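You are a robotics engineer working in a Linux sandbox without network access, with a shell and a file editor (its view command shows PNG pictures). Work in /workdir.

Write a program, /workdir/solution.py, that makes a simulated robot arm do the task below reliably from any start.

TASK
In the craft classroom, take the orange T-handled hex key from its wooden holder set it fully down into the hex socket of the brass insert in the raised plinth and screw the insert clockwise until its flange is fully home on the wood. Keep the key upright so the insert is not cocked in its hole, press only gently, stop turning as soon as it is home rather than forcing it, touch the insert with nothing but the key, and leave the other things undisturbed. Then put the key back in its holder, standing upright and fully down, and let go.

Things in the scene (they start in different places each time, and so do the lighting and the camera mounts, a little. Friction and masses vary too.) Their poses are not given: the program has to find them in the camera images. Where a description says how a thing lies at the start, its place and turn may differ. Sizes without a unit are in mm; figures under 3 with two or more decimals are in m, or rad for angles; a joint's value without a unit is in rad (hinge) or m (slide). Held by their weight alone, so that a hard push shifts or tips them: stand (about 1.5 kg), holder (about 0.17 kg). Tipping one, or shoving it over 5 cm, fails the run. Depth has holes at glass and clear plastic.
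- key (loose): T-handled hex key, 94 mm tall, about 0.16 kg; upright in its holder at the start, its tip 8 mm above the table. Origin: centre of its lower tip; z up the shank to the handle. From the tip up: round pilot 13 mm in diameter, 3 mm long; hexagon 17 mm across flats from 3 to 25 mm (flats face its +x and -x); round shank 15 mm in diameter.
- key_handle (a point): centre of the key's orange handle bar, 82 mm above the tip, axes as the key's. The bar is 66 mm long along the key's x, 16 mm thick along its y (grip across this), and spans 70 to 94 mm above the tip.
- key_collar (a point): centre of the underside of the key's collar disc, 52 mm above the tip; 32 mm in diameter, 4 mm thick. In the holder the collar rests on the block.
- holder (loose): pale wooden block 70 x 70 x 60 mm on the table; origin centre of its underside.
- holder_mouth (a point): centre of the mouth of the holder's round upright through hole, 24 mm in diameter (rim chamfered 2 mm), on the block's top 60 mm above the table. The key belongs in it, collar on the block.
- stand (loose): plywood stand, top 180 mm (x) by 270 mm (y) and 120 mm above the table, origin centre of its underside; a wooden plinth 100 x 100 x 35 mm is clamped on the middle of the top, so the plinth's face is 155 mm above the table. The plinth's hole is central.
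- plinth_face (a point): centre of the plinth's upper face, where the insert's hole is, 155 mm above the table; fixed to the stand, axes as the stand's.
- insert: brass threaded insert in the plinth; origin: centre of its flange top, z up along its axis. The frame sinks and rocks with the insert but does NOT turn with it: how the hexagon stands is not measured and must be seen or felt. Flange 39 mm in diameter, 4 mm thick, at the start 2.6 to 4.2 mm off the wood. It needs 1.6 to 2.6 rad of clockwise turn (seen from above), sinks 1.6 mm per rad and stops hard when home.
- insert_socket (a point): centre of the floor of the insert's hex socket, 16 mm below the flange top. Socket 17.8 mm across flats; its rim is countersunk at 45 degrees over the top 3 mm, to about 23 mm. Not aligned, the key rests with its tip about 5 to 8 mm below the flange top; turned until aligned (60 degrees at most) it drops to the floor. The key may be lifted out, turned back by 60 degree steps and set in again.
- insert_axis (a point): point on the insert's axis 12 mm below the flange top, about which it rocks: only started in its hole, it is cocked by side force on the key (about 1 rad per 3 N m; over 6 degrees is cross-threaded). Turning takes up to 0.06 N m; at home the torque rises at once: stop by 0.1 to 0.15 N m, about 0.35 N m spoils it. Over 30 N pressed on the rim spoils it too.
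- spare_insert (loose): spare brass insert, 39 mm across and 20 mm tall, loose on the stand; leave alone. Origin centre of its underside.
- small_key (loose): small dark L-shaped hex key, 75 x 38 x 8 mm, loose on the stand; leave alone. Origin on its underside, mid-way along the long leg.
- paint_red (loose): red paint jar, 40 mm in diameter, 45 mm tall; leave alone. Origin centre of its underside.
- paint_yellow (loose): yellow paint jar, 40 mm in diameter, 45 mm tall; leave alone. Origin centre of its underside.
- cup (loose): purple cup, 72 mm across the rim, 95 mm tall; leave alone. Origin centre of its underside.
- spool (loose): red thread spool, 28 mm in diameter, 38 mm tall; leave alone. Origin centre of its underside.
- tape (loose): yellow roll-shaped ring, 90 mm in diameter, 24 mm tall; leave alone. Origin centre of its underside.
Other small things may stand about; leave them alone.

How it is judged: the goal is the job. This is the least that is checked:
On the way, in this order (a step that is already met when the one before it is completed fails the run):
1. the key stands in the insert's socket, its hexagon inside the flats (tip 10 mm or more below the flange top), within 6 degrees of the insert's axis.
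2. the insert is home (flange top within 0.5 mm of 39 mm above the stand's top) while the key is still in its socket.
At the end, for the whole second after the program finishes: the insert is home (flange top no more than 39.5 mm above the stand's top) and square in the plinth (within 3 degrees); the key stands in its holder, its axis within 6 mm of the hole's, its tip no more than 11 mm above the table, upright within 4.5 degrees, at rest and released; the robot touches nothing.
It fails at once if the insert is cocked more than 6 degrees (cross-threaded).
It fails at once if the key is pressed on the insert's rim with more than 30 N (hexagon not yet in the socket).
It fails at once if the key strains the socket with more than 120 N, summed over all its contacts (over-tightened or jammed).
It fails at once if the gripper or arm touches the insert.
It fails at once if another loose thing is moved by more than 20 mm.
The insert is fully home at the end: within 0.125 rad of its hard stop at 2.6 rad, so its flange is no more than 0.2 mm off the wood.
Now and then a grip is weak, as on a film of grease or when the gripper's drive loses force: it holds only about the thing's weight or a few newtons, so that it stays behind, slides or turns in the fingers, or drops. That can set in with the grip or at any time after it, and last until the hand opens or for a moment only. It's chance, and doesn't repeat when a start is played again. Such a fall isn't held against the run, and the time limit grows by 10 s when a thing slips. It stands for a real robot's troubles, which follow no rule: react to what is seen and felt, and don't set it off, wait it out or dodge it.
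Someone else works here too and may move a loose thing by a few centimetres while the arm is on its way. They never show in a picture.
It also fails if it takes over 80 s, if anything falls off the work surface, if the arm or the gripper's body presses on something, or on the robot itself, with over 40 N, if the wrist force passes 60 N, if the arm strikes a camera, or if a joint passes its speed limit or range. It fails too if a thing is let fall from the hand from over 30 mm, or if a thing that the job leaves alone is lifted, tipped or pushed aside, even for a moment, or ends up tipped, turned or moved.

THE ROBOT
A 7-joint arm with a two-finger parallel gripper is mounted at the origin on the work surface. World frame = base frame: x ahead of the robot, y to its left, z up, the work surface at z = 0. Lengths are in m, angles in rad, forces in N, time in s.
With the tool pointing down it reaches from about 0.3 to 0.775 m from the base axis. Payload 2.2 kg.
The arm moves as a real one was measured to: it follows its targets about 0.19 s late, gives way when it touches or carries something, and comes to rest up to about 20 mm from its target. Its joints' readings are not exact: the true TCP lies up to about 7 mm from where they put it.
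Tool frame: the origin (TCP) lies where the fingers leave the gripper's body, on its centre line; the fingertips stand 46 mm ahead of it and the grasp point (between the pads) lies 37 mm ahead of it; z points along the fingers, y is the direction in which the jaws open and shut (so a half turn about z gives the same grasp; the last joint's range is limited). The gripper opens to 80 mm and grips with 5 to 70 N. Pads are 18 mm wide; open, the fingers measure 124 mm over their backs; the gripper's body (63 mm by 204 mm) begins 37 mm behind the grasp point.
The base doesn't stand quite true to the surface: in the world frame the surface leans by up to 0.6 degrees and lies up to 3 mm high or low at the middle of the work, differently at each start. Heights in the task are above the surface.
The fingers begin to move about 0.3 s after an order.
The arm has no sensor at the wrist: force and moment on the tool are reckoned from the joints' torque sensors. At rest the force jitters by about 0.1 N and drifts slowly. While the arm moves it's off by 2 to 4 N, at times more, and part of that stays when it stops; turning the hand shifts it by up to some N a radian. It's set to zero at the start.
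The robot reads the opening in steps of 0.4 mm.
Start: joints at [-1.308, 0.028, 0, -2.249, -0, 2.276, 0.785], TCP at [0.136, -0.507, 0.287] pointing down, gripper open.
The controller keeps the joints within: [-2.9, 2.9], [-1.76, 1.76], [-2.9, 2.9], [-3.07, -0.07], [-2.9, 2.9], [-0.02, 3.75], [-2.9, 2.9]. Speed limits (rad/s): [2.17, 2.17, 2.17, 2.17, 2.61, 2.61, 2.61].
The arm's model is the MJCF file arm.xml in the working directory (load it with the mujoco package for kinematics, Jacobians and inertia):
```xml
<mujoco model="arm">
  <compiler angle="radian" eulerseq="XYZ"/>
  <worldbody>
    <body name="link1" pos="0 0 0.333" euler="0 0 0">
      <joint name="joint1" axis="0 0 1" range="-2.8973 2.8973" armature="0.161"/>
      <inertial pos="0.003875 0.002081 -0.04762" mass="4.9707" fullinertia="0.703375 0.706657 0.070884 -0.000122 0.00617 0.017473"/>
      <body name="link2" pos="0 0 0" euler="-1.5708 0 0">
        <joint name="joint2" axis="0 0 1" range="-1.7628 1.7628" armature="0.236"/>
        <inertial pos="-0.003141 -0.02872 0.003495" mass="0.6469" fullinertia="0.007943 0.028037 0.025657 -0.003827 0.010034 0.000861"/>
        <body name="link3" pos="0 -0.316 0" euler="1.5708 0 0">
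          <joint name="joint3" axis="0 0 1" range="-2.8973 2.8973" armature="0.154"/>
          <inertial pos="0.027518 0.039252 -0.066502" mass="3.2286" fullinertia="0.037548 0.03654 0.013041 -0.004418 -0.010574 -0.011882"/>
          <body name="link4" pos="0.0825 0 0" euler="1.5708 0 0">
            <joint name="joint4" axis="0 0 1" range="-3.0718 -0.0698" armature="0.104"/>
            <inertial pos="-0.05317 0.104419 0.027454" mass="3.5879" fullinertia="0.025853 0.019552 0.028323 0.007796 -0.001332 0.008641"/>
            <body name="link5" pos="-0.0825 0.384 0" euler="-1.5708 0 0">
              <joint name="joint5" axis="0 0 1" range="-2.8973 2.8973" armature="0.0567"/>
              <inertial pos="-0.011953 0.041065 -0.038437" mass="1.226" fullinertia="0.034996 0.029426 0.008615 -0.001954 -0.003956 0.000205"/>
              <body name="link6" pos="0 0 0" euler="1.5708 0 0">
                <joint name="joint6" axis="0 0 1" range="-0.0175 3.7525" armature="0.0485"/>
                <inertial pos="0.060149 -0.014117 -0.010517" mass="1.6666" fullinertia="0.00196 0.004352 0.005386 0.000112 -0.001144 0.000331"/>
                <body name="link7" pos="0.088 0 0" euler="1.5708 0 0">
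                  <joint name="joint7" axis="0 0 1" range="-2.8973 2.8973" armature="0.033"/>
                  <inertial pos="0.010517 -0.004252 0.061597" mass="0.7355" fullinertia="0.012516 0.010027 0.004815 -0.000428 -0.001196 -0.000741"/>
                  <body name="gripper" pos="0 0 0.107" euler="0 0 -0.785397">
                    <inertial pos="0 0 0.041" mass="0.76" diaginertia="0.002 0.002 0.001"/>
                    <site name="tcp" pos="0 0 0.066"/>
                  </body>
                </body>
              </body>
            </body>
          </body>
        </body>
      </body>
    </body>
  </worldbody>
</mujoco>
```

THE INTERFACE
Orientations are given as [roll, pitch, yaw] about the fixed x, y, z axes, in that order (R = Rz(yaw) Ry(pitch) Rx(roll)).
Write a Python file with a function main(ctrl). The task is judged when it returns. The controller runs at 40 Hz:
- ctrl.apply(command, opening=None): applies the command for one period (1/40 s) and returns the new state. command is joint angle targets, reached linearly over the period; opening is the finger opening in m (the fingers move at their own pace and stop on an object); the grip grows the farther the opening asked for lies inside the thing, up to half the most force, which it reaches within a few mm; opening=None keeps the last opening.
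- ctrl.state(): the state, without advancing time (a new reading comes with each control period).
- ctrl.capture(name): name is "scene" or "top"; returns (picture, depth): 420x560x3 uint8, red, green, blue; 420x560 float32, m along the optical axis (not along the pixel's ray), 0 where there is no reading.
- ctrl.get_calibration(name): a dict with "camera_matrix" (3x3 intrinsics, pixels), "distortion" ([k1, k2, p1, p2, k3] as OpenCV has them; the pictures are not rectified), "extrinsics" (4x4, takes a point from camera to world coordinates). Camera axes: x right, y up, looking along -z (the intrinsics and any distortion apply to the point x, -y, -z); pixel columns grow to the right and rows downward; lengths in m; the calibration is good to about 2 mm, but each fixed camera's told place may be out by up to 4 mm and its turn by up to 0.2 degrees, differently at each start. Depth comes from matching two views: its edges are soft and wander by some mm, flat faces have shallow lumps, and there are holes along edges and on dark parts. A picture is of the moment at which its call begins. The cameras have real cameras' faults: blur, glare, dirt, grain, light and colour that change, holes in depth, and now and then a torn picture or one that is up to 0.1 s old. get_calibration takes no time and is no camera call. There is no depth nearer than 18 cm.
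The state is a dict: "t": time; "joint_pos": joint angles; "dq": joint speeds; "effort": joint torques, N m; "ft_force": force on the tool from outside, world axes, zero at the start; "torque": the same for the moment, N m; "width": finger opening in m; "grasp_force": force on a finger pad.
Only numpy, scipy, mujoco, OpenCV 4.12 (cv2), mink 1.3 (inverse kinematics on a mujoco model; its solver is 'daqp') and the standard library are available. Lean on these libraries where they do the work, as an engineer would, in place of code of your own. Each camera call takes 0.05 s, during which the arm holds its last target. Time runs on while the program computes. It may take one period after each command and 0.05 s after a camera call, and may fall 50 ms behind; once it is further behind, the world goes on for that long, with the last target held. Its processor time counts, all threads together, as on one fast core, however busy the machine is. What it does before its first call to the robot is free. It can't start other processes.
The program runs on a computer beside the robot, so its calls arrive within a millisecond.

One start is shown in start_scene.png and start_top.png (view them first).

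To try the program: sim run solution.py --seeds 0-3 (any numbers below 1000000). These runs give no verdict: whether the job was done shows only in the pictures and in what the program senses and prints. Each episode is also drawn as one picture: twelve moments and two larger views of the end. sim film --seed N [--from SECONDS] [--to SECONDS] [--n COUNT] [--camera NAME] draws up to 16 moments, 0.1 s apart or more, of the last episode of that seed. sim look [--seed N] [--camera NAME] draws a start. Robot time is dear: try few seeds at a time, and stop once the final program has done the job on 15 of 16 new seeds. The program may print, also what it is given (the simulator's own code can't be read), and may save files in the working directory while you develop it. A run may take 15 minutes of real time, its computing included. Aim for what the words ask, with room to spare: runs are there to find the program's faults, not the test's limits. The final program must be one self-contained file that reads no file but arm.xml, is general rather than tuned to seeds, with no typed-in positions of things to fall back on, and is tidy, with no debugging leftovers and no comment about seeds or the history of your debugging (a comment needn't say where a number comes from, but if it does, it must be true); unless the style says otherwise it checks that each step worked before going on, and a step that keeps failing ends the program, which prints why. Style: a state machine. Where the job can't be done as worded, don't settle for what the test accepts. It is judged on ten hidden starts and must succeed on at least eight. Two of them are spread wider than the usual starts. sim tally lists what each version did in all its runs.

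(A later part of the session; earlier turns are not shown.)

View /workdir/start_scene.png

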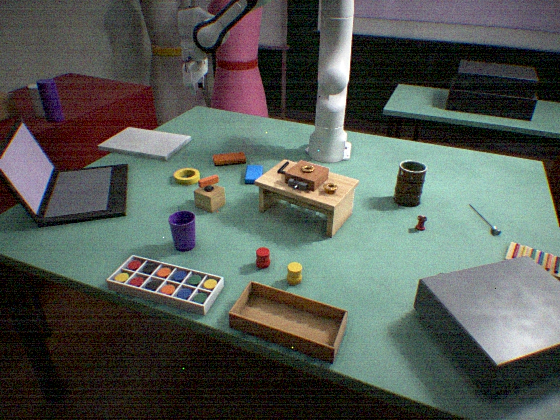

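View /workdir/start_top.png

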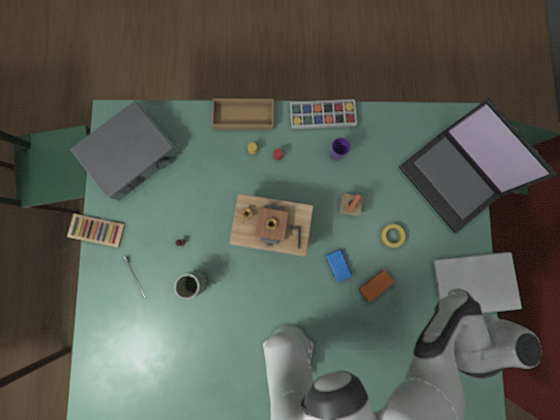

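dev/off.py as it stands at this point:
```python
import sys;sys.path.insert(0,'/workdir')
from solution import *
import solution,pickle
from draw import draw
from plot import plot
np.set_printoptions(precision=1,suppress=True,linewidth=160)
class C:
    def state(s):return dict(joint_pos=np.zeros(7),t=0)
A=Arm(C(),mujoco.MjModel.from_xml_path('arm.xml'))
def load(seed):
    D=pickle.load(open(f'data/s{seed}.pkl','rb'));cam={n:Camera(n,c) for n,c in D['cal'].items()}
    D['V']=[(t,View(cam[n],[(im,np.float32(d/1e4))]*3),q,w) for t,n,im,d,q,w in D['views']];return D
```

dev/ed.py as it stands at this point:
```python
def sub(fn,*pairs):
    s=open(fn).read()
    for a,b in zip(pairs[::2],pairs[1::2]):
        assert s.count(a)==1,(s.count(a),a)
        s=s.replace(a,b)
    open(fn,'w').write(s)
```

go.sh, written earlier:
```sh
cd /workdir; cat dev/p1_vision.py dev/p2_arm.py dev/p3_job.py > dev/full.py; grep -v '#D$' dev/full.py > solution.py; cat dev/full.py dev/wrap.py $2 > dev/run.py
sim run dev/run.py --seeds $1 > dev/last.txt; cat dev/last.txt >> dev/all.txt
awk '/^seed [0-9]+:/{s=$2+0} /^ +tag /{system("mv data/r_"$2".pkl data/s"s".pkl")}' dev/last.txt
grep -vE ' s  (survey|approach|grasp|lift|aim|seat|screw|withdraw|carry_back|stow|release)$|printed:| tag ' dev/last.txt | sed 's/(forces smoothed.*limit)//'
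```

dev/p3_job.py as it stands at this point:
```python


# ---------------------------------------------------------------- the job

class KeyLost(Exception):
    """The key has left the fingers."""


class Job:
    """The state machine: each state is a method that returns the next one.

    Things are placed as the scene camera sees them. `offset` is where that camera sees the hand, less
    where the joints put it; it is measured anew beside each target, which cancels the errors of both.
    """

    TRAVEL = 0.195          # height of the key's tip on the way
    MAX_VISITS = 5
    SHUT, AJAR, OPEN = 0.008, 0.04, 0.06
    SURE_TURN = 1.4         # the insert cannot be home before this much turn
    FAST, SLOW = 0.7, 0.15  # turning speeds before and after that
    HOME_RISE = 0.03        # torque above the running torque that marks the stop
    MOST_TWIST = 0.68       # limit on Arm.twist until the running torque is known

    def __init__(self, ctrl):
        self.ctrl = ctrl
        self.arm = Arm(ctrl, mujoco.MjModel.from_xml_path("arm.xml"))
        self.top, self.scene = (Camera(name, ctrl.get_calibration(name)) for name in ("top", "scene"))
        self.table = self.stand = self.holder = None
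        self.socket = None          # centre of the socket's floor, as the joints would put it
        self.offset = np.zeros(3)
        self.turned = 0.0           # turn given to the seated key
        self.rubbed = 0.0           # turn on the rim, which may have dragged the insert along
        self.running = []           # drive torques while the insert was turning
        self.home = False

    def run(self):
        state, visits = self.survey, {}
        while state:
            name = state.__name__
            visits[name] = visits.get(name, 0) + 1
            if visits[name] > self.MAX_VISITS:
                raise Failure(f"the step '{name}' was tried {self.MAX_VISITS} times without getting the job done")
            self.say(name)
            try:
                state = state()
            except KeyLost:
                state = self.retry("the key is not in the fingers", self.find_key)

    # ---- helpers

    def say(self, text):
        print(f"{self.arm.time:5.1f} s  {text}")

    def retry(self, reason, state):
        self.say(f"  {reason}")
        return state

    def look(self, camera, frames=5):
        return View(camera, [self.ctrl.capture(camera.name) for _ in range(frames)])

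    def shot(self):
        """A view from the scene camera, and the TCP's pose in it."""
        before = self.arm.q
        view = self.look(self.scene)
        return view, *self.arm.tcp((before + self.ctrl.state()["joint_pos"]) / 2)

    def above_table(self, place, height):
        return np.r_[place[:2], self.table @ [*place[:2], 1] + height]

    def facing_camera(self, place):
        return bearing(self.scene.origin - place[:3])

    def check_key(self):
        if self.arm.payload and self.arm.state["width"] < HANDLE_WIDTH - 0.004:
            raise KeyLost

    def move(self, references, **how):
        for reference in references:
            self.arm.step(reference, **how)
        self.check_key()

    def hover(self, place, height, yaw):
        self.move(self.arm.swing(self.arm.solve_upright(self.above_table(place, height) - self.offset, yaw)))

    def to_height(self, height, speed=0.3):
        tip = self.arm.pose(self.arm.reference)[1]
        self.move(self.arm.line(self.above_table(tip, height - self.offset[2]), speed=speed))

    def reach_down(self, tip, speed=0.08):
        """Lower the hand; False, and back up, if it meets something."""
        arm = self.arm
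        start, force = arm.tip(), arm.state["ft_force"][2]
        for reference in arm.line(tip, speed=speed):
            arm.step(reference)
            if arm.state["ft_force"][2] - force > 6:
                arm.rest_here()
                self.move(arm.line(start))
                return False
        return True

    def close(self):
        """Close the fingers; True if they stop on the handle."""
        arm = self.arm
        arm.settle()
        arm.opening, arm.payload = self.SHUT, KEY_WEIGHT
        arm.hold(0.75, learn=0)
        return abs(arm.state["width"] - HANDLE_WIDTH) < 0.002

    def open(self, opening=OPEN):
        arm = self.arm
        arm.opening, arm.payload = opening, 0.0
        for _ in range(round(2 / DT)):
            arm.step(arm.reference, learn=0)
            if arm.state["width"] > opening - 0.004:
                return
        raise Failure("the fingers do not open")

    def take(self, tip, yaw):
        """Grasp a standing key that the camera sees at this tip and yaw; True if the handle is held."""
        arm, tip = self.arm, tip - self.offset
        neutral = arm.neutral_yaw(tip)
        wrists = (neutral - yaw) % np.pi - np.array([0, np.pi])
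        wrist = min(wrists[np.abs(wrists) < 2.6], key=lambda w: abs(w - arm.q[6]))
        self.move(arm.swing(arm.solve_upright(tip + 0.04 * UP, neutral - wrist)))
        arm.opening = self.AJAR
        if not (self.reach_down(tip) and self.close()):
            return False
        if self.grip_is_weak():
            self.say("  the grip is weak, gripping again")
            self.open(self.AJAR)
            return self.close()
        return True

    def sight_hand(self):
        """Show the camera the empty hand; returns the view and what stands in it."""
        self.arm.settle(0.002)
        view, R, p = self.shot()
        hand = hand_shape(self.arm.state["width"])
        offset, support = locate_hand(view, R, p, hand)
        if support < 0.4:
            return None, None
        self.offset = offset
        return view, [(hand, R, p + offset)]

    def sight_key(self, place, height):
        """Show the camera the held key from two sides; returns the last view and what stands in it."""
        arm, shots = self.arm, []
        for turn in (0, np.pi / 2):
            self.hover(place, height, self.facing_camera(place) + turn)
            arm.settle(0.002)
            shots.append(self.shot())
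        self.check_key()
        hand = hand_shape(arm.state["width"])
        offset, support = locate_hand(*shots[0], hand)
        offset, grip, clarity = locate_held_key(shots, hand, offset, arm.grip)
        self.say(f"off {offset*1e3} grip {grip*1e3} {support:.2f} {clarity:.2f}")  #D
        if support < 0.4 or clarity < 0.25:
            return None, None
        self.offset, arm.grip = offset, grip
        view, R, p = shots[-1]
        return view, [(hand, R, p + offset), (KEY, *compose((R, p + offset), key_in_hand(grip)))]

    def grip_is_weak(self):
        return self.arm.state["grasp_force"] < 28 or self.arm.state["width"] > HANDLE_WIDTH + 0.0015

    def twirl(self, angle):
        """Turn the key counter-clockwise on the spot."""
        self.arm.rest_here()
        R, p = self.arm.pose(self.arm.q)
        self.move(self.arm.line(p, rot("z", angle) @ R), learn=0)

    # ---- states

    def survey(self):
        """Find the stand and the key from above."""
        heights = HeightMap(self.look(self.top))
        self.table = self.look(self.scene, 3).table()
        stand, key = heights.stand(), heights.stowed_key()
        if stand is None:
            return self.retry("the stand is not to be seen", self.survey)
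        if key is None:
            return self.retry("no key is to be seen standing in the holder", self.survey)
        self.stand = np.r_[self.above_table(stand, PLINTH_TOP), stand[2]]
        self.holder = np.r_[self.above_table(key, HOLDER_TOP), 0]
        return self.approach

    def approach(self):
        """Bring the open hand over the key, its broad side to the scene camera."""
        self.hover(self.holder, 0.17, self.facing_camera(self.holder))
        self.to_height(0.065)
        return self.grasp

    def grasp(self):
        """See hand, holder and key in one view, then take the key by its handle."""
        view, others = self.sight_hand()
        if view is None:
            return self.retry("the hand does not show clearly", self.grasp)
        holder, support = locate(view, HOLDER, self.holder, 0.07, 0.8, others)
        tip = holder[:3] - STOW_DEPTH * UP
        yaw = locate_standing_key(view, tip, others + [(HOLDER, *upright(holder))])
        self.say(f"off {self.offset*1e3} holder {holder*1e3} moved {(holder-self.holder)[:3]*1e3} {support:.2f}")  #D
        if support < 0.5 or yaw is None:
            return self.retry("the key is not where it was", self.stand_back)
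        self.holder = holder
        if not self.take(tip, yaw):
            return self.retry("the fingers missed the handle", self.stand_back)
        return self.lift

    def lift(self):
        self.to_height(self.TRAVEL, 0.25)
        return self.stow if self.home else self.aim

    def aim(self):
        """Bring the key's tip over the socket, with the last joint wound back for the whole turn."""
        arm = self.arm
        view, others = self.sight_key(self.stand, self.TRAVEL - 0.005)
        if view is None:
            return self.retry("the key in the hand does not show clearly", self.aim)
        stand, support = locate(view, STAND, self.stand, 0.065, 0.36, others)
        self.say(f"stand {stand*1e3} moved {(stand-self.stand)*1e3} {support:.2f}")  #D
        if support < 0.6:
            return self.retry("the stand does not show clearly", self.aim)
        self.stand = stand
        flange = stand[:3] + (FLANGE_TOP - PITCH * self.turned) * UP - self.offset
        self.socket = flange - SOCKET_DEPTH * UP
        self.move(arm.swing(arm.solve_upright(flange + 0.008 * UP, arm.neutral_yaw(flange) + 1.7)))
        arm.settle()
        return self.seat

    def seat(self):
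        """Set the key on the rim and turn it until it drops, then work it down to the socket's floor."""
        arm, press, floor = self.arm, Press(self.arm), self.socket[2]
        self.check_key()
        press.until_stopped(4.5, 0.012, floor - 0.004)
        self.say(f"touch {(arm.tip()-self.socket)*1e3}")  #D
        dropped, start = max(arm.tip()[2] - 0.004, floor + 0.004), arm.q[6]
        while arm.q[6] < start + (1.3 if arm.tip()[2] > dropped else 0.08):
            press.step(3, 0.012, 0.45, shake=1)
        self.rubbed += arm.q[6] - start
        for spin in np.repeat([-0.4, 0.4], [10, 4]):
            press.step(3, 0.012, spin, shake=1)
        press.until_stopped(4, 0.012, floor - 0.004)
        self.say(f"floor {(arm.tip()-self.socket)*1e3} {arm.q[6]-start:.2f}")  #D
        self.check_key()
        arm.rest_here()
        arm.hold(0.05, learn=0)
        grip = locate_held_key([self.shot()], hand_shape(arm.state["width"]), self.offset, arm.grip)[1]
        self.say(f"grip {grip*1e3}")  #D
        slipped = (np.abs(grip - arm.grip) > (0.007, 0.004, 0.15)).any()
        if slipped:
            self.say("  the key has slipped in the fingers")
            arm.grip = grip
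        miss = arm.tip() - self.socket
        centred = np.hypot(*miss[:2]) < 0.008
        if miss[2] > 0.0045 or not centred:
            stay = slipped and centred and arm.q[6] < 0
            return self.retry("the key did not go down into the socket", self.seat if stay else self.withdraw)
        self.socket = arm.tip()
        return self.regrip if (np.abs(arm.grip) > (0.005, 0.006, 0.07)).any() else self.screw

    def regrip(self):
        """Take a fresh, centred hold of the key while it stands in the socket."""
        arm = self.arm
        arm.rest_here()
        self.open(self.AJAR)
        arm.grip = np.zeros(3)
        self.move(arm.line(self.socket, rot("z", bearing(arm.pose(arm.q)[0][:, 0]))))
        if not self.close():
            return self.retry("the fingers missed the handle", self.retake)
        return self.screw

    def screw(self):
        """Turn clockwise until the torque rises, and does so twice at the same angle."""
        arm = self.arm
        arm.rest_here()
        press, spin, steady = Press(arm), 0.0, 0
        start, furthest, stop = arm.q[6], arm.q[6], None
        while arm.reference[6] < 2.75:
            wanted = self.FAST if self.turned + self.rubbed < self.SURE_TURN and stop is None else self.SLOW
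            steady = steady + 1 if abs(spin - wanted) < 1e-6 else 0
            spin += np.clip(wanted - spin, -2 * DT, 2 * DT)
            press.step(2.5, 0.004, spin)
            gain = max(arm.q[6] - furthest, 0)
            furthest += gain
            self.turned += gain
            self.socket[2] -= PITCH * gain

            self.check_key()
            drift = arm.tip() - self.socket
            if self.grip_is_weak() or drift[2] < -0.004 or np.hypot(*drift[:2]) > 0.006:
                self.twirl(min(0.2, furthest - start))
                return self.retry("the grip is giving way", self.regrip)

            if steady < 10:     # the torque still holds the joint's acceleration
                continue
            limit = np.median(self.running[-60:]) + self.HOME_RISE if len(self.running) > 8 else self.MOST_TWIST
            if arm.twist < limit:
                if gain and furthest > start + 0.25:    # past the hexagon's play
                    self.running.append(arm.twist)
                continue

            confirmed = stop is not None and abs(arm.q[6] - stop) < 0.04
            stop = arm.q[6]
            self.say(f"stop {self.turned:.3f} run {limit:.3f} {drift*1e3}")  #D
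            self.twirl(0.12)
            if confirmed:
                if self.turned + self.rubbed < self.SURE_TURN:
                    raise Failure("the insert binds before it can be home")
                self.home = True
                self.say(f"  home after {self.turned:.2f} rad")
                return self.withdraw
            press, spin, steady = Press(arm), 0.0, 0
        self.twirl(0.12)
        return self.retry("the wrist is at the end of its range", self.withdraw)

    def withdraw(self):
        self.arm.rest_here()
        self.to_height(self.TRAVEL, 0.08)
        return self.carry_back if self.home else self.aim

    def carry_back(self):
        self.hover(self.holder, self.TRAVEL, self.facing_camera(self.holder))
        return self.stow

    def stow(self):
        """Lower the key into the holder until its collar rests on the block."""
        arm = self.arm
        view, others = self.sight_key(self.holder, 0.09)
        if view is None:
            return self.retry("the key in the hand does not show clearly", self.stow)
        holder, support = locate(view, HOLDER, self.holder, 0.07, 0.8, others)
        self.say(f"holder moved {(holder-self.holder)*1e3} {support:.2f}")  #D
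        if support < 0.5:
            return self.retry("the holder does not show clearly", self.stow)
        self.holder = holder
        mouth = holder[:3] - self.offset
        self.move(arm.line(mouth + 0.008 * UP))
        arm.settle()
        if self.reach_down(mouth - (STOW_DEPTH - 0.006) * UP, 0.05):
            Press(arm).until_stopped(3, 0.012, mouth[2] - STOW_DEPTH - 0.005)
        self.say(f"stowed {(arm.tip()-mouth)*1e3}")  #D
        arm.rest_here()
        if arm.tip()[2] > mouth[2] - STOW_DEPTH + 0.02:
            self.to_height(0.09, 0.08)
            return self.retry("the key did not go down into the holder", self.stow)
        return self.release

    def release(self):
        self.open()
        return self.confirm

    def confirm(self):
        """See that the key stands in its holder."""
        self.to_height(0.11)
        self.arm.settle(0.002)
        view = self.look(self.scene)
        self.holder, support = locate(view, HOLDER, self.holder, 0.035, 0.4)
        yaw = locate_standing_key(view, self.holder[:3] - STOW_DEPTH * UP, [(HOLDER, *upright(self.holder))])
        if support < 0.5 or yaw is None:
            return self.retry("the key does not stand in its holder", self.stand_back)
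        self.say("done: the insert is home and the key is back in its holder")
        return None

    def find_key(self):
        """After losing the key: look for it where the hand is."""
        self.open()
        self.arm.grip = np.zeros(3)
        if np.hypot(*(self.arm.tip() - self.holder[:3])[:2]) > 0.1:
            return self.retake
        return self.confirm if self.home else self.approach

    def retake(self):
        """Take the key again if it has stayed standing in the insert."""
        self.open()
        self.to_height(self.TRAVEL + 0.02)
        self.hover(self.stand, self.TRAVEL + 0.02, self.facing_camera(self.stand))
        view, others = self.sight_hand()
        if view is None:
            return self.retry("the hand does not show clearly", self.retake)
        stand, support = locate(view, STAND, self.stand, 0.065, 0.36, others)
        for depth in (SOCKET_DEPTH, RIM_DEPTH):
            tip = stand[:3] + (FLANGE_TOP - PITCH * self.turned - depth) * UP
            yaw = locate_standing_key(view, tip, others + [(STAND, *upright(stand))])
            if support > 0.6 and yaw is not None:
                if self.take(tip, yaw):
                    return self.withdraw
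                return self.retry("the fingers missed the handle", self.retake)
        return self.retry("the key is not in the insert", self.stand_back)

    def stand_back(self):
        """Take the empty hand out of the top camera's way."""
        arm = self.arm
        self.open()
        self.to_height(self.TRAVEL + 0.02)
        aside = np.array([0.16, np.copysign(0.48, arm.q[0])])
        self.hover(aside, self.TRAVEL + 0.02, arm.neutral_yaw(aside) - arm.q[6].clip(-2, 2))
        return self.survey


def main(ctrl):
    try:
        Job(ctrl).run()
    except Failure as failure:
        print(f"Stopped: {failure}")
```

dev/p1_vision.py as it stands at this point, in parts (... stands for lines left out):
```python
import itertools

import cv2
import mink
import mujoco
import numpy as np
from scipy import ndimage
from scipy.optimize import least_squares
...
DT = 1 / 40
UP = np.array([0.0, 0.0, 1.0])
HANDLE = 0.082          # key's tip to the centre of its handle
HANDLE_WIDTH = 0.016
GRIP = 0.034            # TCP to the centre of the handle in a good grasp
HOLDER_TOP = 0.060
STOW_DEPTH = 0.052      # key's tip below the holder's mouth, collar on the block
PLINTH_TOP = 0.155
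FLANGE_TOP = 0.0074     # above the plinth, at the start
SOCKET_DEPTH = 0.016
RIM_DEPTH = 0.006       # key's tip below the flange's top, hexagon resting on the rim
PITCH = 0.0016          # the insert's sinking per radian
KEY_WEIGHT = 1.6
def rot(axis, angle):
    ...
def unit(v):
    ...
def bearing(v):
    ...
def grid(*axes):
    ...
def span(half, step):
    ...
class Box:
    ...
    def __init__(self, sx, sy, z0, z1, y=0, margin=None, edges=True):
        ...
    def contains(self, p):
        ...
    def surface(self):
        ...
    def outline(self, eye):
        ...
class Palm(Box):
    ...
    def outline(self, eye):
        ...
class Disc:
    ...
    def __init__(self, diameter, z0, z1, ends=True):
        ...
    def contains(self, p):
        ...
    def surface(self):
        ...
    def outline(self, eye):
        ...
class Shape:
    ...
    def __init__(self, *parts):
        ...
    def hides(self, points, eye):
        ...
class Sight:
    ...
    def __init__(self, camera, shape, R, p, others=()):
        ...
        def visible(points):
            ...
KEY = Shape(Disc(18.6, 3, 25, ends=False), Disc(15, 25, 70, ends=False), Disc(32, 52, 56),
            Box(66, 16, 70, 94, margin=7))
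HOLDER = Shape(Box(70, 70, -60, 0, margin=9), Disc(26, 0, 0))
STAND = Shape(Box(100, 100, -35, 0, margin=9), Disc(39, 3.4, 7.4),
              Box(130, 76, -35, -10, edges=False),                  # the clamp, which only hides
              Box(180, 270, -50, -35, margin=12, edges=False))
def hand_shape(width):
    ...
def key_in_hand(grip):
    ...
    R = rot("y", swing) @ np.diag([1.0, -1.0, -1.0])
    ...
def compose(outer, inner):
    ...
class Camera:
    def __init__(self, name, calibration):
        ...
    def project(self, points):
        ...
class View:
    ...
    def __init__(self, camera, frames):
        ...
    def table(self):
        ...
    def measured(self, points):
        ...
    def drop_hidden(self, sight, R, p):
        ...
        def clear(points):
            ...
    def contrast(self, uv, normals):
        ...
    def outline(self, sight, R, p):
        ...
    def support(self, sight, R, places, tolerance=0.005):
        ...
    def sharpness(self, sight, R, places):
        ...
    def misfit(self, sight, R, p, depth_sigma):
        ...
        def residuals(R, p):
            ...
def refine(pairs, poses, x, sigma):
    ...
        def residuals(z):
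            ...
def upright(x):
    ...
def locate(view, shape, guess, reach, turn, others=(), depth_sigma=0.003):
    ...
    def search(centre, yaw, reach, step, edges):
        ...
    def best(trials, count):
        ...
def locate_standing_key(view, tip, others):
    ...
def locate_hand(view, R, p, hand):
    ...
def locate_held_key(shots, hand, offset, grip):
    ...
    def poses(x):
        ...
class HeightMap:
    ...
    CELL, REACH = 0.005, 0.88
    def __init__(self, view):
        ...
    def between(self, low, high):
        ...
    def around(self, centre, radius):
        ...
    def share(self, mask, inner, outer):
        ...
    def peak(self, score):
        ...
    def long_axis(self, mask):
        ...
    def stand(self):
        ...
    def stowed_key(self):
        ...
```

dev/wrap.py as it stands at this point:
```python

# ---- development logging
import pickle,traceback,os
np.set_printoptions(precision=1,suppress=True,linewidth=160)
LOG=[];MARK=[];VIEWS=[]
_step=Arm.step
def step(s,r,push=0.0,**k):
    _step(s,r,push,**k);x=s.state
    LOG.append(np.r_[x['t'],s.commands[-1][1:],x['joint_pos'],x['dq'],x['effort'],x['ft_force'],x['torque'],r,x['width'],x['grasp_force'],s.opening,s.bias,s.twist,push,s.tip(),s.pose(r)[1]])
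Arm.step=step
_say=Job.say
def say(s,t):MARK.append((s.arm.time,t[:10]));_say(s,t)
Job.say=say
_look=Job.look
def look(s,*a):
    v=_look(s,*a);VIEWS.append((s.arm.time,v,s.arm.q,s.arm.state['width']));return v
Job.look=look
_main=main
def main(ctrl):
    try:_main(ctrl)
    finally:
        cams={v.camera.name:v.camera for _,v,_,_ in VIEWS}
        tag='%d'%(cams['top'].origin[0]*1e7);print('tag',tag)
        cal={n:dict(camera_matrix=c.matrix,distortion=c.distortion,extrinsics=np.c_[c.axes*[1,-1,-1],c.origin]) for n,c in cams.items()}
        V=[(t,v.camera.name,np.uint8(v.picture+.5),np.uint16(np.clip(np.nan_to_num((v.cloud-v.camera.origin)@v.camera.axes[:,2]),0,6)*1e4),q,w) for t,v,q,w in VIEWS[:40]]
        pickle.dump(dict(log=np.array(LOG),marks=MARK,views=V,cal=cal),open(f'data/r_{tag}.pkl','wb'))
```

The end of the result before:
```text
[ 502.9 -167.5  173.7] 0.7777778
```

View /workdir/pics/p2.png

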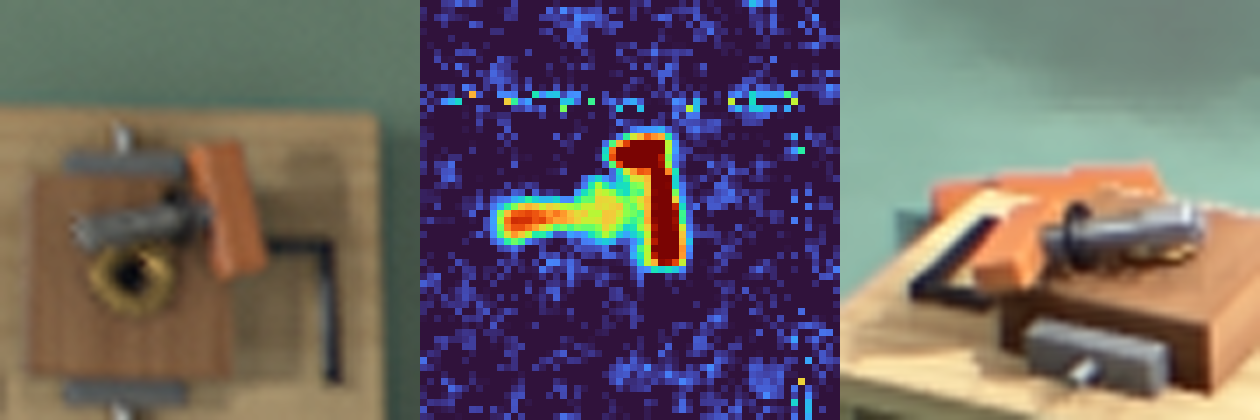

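```bash
cd /workdir; cat > dev/clear.py <<'E'

def report(top):
    H=HeightMap(top);k=H.stowed_key();s=H.stand()
    if k is None or s is None:return 'NOT FOUND',k,s
    m=H.between(.088,.115)&H.around(k,.045);yaw=H.long_axis(m)
    def hmax(y):
        d=(H.xy-k)@rot('z',y)[:2,:2];h=np.sort(H.height[(abs(d[:,0])<.026)&(abs(d[:,1])<.108)&(abs(d[:,1])>.03)]);return round(h[-3]*1e3)
    d=abs((k-s[:2])@rot('z',s[2])[:2,:2])-[.09,.135];f=bearing(np.array([1.49,.39])-k)
    return f"key {k*1e3} stand {s[:2]*1e3} yaw {(yaw+np.pi/2)%np.pi-np.pi/2:.2f} gap {np.linalg.norm(d.clip(0))*1e3:.0f} grasp {hmax(yaw)} stow {hmax(f+np.pi/2)} worst {max(hmax(y) for y in np.arange(0,3.14,.2))}"
E
cat > dev/a13.py <<'E'
from off import *
exec(open('dev/clear.py').read())
for s in range(25):print(s,report(load(s)['V'][0][1]))
E
python dev/a13.py
(cat dev/p1_vision.py dev/clear.py; echo '
np.set_printoptions(precision=0,suppress=True)
def main(c):
    cam=Camera("top",c.get_calibration("top"));print(report(View(cam,[c.capture("top") for _ in range(5)])))') > dev/run2.py; sim run dev/run2.py --seeds 100-139 | grep -E 'key|NOT|Err'
```

```text
0 key [461.  -67.5] stand [485.3 251.1] yaw -1.54 gap 175 grasp 61 stow 59 worst 87
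1 key [448.3 297.8] stand [ 588.8 -250.7] yaw -0.22 gap 431 grasp 62 stow 78 worst 84
2 key [ 435.6 -112.3] stand [615.6 243.7] yaw -0.70 gap 252 grasp 61 stow 61 worst 89
3 key [588.5 130.3] stand [ 419.1 -139. ] yaw -0.67 gap 156 grasp 60 stow 61 worst 84
4 key [ 630.9 -219. ] stand [456.1 277.3] yaw -0.30 gap 364 grasp 59 stow 61 worst 87
5 key [441.  306.6] stand [ 584.5 -220.3] yaw -0.65 gap 389 grasp 61 stow 64 worst 84
6 key [ 635.8 -183.8] stand [581.9 238.2] yaw 1.16 gap 285 grasp 60 stow 67 worst 81
7 key [541. 297.] stand [ 542.5 -256.1] yaw -0.44 gap 410 grasp 61 stow 67 worst 81
8 key [ 505.4 -200.9] stand [540.  266.9] yaw -1.12 gap 322 grasp 61 stow 61 worst 94
9 key [589.9 109.5] stand [ 619.6 -102.6] yaw -1.44 gap 79 grasp 60 stow 60 worst 139
10 key [ 565.9 -303.4] stand [630.6 268.5] yaw 0.29 gap 439 grasp 61 stow 74 worst 80
11 key [422.5 -27.6] stand [586.6 200.7] yaw 0.29 gap 132 grasp 62 stow 71 worst 73
12 key [530.7 310.5] stand [457.  -91.1] yaw -1.53 gap 273 grasp 61 stow 61 worst 91
13 key [508.8 215.4] stand [ 427.7 -128.9] yaw -1.55 gap 217 grasp 61 stow 62 worst 89
14 key [448.3 107.1] stand [ 609.9 -100.7] yaw 0.28 gap 106 grasp 60 stow 80 worst 80
15 key [520.7 -91.9] stand [633.3 221.9] yaw 0.48 gap 197 grasp 57 stow 83 worst 83
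16 key [433.9 289.6] stand [ 548.7 -157.2] yaw -0.24 gap 307 grasp 62 stow 80 worst 80
17 key [ 433.1 -238.5] stand [528.1  45.9] yaw 1.54 gap 153 grasp 61 stow 61 worst 84
18 key [418.6  83.1] stand [ 626.4 -210.7] yaw 0.82 gap 206 grasp 60 stow 70 worst 92
19 key [607.2 131.5] stand [ 509.  -157.7] yaw -0.32 gap 170 grasp 60 stow 64 worst 85
20 key [470.9  65.4] stand [ 487.7 -197.2] yaw -0.44 gap 127 grasp 63 stow 61 worst 82
21 key [583.2 -22.7] stand [457.9 214.3] yaw 1.40 gap 111 grasp 61 stow 62 worst 68
22 key [457.8 199.5] stand [637.7 -38.4] yaw 0.59 gap 136 grasp 59 stow 84 worst 84
23 key [ 450.3 -162.3] stand [522.8 304.9] yaw 1.41 gap 336 grasp 63 stow 63 worst 79
24 key [477.   81.5] stand [ 475.8 -129.7] yaw 0.38 gap 76 grasp 122 stow 80 worst 132
    key [ 587. -155.] stand [571. 196.] yaw 0.60 gap 202 grasp 62 stow 84 worst 85
    key [580. 194.] stand [509. -80.] yaw 0.23 gap 136 grasp 60 stow 88 worst 88
    key [ 580. -142.] stand [527. 304.] yaw 0.73 gap 302 grasp 60 stow 79 worst 79
    key [437.  49.] stand [ 476. -268.] yaw -0.01 gap 182 grasp 58 stow 82 worst 87
    key [ 433. -158.] stand [635. 231.] yaw 0.82 gap 289 grasp 62 stow 87 worst 88
    key [ 578. -181.] stand [622. 113.] yaw -0.75 gap 161 grasp 61 stow 60 worst 82
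    key [453. 108.] stand [ 603. -270.] yaw 1.09 gap 248 grasp 56 stow 63 worst 78
    key [ 474. -224.] stand [485. 269.] yaw -1.04 gap 353 grasp 59 stow 59 worst 89
    key [ 619. -306.] stand [539.  92.] yaw 0.43 gap 253 grasp 61 stow 67 worst 72
    key [448. 148.] stand [ 619. -149.] yaw 0.69 gap 180 grasp 61 stow 76 worst 92
    key [661. 227.] stand [603. -83.] yaw -0.83 gap 174 grasp 60 stow 60 worst 85
    key [ 485. -152.] stand [485. 226.] yaw -0.45 gap 242 grasp 61 stow 60 worst 83
    key [ 477. -155.] stand [484. 187.] yaw 1.20 gap 197 grasp 64 stow 65 worst 80
    key [ 531. -248.] stand [413. 200.] yaw -0.85 gap 319 grasp 61 stow 62 worst 85
    key [520. 196.] stand [ 503. -217.] yaw 0.23 gap 275 grasp 61 stow 85 worst 88
    key [627. 250.] stand [ 584. -123.] yaw -0.08 gap 227 grasp 60 stow 81 worst 81
    key [ 592. -150.] stand [591. 176.] yaw 1.26 gap 176 grasp 66 stow 67 worst 88
    key [ 478. -205.] stand [672.  47.] yaw 1.46 gap 156 grasp 60 stow 63 worst 96
    key [673. 168.] stand [435. -97.] yaw 0.54 gap 194 grasp 61 stow 90 worst 90
    key [ 556. -301.] stand [482. 292.] yaw -1.44 gap 442 grasp 62 stow 60 worst 83
    key [ 654. -267.] stand [546.  89.] yaw -0.58 gap 227 grasp 61 stow 62 worst 86
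    key [ 652. -155.] stand [477. 113.] yaw 1.06 gap 157 grasp 60 stow 79 worst 85
    key [ 624. -232.] stand [608. 218.] yaw -0.43 gap 306 grasp 58 stow 57 worst 85
    key [549. 138.] stand [ 458. -270.] yaw 0.47 gap 283 grasp 63 stow 82 worst 92
    key [669.  88.] stand [ 534. -244.] yaw 1.09 gap 197 grasp 59 stow 66 worst 77
    key [ 578. -130.] stand [440. 292.] yaw -0.24 gap 283 grasp 62 stow 62 worst 88
    key [ 481. -187.] stand [559. 107.] yaw -0.98 gap 142 grasp 62 stow 62 worst 88
    key [ 533. -135.] stand [478. 178.] yaw -1.41 gap 182 grasp 60 stow 60 worst 85
    key [580. 229.] stand [ 458. -125.] yaw 1.48 gap 225 grasp 74 stow 61 worst 78
    key [444. 117.] stand [ 615. -133.] yaw 1.24 gap 150 grasp 62 stow 62 worst 82
    key [462.  52.] stand [ 572. -269.] yaw 0.28 gap 182 grasp 62 stow 85 worst 85
    key [ 475. -154.] stand [550. 182.] yaw 0.71 gap 209 grasp 61 stow 81 worst 86
    key [536. 185.] stand [ 567. -253.] yaw -0.78 gap 297 grasp 61 stow 59 worst 89
    key [ 540. -265.] stand [646. 271.] yaw -0.23 gap 394 grasp 62 stow 59 worst 88
    key [477. 124.] stand [ 621. -221.] yaw -1.05 gap 227 grasp 60 stow 59 worst 87
    key [ 423. -156.] stand [654. 223.] yaw -0.85 gap 292 grasp 59 stow 59 worst 89
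    key [ 679. -121.] stand [520.  64.] yaw -1.19 gap 92 grasp 62 stow 63 worst 118
    key [ 420. -234.] stand [578. 169.] yaw 0.39 gap 272 grasp 62 stow 79 worst 79
    key [ 648. -178.] stand [469. 100.] yaw -1.01 gap 179 grasp 61 stow 61 worst 84
    key [ 690. -140.] stand [476. 275.] yaw -1.18 gap 306 grasp 62 stow 62 worst 81
```

```bash
cd /workdir/dev; python - <<'E'
from ed import sub
s=open('p3_job.py').read()
def between(a,b):return s[s.index(a):s.index(b)]
sub('p3_job.py',
between('''        holder, support = locate(view, HOLDER, self.holder, 0.07, 0.8, others)
        tip =''','''            return self.retry("the fingers missed the handle", self.stand_back)'''),'''        old = self.holder  #D
        yaw = self.see_stowed_key(view, others)
        self.say(f"off {self.offset*1e3} holder {self.holder*1e3} moved {(self.holder-old)[:3]*1e3}")  #D
        if yaw is None:
            return self.retry("the key is not where it was", self.stand_back)
        beside = np.abs((self.holder[:3] - self.stand[:3]) @ rot("z", self.stand[3]))[:2] - (0.09, 0.135)
        overhangs = np.linalg.norm(beside.clip(0)) < 0.11
        self.arm.grip = np.array([0, 0.004 if overhangs else 0, 0])     # a higher hold clears the stand's top
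        if not self.take(self.holder[:3] - STOW_DEPTH * UP, yaw):
''',
'''    def grip_is_weak(self):''','''    def see_stowed_key(self, view, others=()):
        """Update the holder's place; returns the yaw of the key that stands in it, or None."""
        holder, support = locate(view, HOLDER, self.holder, 0.07, 0.8, others)
        if support < 0.5:
            return None
        self.holder = holder
        return locate_standing_key(view, holder[:3] - STOW_DEPTH * UP, [*others, (HOLDER, *upright(holder))])

    def grip_is_weak(self):''',
between('    def release(self):','    def retake(self):'),'''    def release(self):
        self.open()
        self.to_height(0.11)
        self.arm.settle(0.002)
        return self.confirm

    def confirm(self):
        old = self.holder  #D
        if self.see_stowed_key(self.look(self.scene)) is None:
            return self.retry("the key does not stand in its holder", self.stand_back)
        self.say(f"end moved {(self.holder-old)[:3]*1e3}")  #D
        self.say("done: the insert is home and the key is back in its holder")
        return None

    def find_key(self):
        """After losing the key, look whether it is in the holder; if not, try the insert."""
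        self.rise_empty()
        self.arm.settle(0.002)
        if self.see_stowed_key(self.look(self.scene)) is None:
            return self.retake
        return self.confirm if self.home else self.approach

''',
'''        self.open()
        self.to_height(self.TRAVEL + 0.02)
        self.hover(self.stand, self.TRAVEL + 0.02,''','''        self.rise_empty()
        self.hover(self.stand, self.CLEAR,''',
'''        self.open()
        self.to_height(self.TRAVEL + 0.02)
        aside''','''        self.rise_empty()
        aside''','self.hover(aside, self.TRAVEL + 0.02,','self.hover(aside, self.CLEAR,',
'''    def take(self''','''    def rise_empty(self):
        self.open()
        self.arm.grip = np.zeros(3)
        self.to_height(self.CLEAR)

    def take(self''',
'''    MAX_VISITS = 5
''','''    CLEAR = 0.215           # the same for the empty hand, which must pass over a key in the insert
    MAX_VISITS = 5
''','''        self.home = False
''','''        self.home = False
        self.trouble = None         # why the last step was repeated
''','''times without getting the job done")''','''times: {self.trouble}")''',
'''        self.say(f"  {reason}")
''','''        self.trouble = reason
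        self.say(f"  {reason}")
''','"no key is to be seen standing in the holder"','"no key stands in the holder (a fallen key cannot be picked up)"',
'print(f"{self.arm.time:5.1f} s  {text}")','''print(f"{self.ctrl.state()['t']:5.1f} s  {text}")''')
sub('p1_vision.py','import itertools\n','''"""Screw a brass insert home with a T-handled hex key, then put the key back in its holder.

The top camera finds stand and holder roughly. Beside each of them the scene camera then sees target,
hand and key together, and simple solid models are fitted to its depth and its colour edges. Seating
the key and finding the insert's stop are done by feel. The stop is felt in how far the last joint
lags its target, which is much finer than the reckoned wrist moment.

    survey > approach > grasp > lift > aim > seat > screw > withdraw > carry_back > stow > release > confirm

After a slip or a failed check: regrip, find_key, retake, stand_back.
"""
import itertools
''')
sub('wrap.py','MARK.append((s.arm.time,','MARK.append((s.ctrl.state()["t"],')
E
cd ..; . dev/mk.sh
mk "[('lift',0,.7,.017),('withdraw',0,.9,.017)]"; bash dev/go.sh 23 dev/fault.py | grep -v drawn
cat > dev/fault2.py <<'E'
_sv=Job.survey
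def survey(s):
    r=_sv(s);s.stand+=[.035,-.035,0,.2];s.holder+=[-.035,.035,0,0];return r
Job.survey=survey
_cb=Job.carry_back
def carry_back(s):s.holder=s.holder+[.04,.03,0,.4];return _cb(s)
Job.carry_back=carry_back
E
bash dev/go.sh 136,133 dev/fault2.py | grep -v drawn
python - <<'E'
import sys;sys.path.insert(0,'dev')
from off import *
for r in(.3,.35,.5,.7,.75,.77):
    for z in(.008,.215):
        for w in(-2.5,0,2.5):
            p=np.array([r*.85,r*.527,z])
            try:A.solve_upright(p,A.neutral_yaw(p)-w)
            except Failure as e:print(r,z,w,e)
E
```

```text
seed 23: ran (56.99 s, 3.07 s of it while the program computed)
  peaks : {'wrist_N': 4.56, 'joint_speed': 0.73}
      3.6 s  off [-2.6  8.8  1.8] holder [ 453.2 -156.4   66.8 -503.4] moved [2.9 5.9 0.3]
    6.4 s    INJECT ('lift', 0, 0.7, 0.017)
      7.8 s    the key is not in the fingers
      7.8 s  find_key
     12.5 s  off [-2.6  9.1  1.9] holder [ 453.4 -156.4   66.7 -503.4] moved [0.9 0.4 0.6]
     21.4 s  off [-3.9  4.4 -1.4] grip [-0.3 -1.2  0. ] 0.76 0.70
     21.6 s  stand [ 525.1  313.7  159.  2905. ] moved [ 2.6  8.6 -0.4  3.3] 0.93
     25.0 s  touch [ 0.  -0.1  8.6]
     26.3 s  floor [ 0.1 -0.5 -1.4] 0.11
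     26.7 s  grip [1.6 1.  0. ]
     31.0 s  stop 1.716 run 0.625 [0.2 0.6 0.1]
     32.4 s  stop 1.719 run 0.625 [1.1 1.2 0.1]
     32.8 s    home after 1.72 rad
    32.8 s    INJECT ('withdraw', 0, 0.9, 0.017)
     35.3 s    the key is not in the fingers
     35.3 s  find_key
     37.3 s  retake
     49.1 s  off [-3.8  9.3  2.6] grip [0.3 5.8 0. ] 0.74 0.66
     49.4 s  holder moved [0.2 0.  0.1 0.6] 0.92
     53.3 s  stowed [  0.2  -0.3 -53.4]
     55.2 s  confirm
     55.7 s  end moved [1.  0.4 1.4]
     55.7 s  done: the insert is home and the key is back in its holder
1 run
seed 136: ran (44.78 s, 1.85 s of it while the program computed)
  peaks : {'wrist_N': 6.03, 'joint_speed': 0.72}
      4.1 s  off [-2.8  3.4 -3.6] holder [ 679.3 -126.1   58.1 -113. ] moved [ 34.8 -40.1   1.1]
     13.4 s  off [-4.7  2.8 -2.9] grip [-0.6  6.1  0. ] 0.77 0.70
     13.7 s  stand [ 519.4   60.2  152.9 3076.4] moved [ -35.8   31.3    0.6 -179.5] 0.93
     17.1 s  touch [-0.7  0.2  8.9]
     19.0 s  floor [-0.8  1.3 -1.3] 0.35
     19.4 s  grip [-1.3  4.8  0. ]
     19.4 s  regrip
     28.2 s  stop 1.923 run 0.623 [-0.  -0.7  0.9]
     29.5 s  stop 1.923 run 0.623 [ 0.6 -0.7  0.8]
     29.9 s    home after 1.92 rad
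     36.3 s  off [-2.6  3.8 -2.8] grip [0.5 0.  0. ] 0.74 0.66
     36.5 s  holder moved [ -40.4  -30.4   -0.5 -398.2] 0.92
     41.1 s  stowed [  0.5   0.1 -52.3]
     43.0 s  confirm
     43.5 s  end moved [0.6 0.6 0.4]
     43.5 s  done: the insert is home and the key is back in its holder
seed 133: ran (49.64 s, 2.24 s of it while the program computed)
  peaks : {'wrist_N': 6.22, 'joint_speed': 0.72}
      3.6 s  off [ 2.2  6.5 -2.8] holder [ 545.6 -262.    57.8  609.6] moved [ 40.4 -32.7  -0.3]
     12.1 s  off [-0.1  4.3 -5.2] grip [-1.9 -2.   0. ] 0.75 0.66
     12.3 s  stand [ 649.3  271.7  152.7 3192.2] moved [ -31.6   35.7   -0.1 -237.3] 0.92
     16.9 s  touch [ 0.6 -0.2 -0.3]
     17.6 s  floor [ 0.3 -0.4 -0.4] 0.04
     18.0 s  grip [-2.4 -2.4  0. ]
     26.5 s  stop 2.386 run 0.627 [-0.8  1.   0.1]
     27.8 s  stop 2.387 run 0.627 [-0.2  1.3  0.1]
     28.2 s    home after 2.39 rad
     34.4 s  off [ 2.   7.  -3.7] grip [-2.   0.5  0. ] 0.75 0.71
     34.6 s  holder moved [ -40.3  -31.1   -0.9 -390.2] 0.89
     37.2 s  stowed [0.  0.2 5.9]
     37.8 s    the key did not go down into the holder
     42.0 s  off [ 2.2  6.9 -4.2] grip [-1.8 -0.1  0. ] 0.76 0.68
     42.3 s  holder moved [ 0.4  0.3 -0.6  4.1] 0.89
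     46.0 s  stowed [  0.    0.1 -51.2]
     47.9 s  confirm
     48.3 s  end moved [0.4 1.4 0.6]
     48.3 s  done: the insert is home and the key is back in its holder
2 run
```

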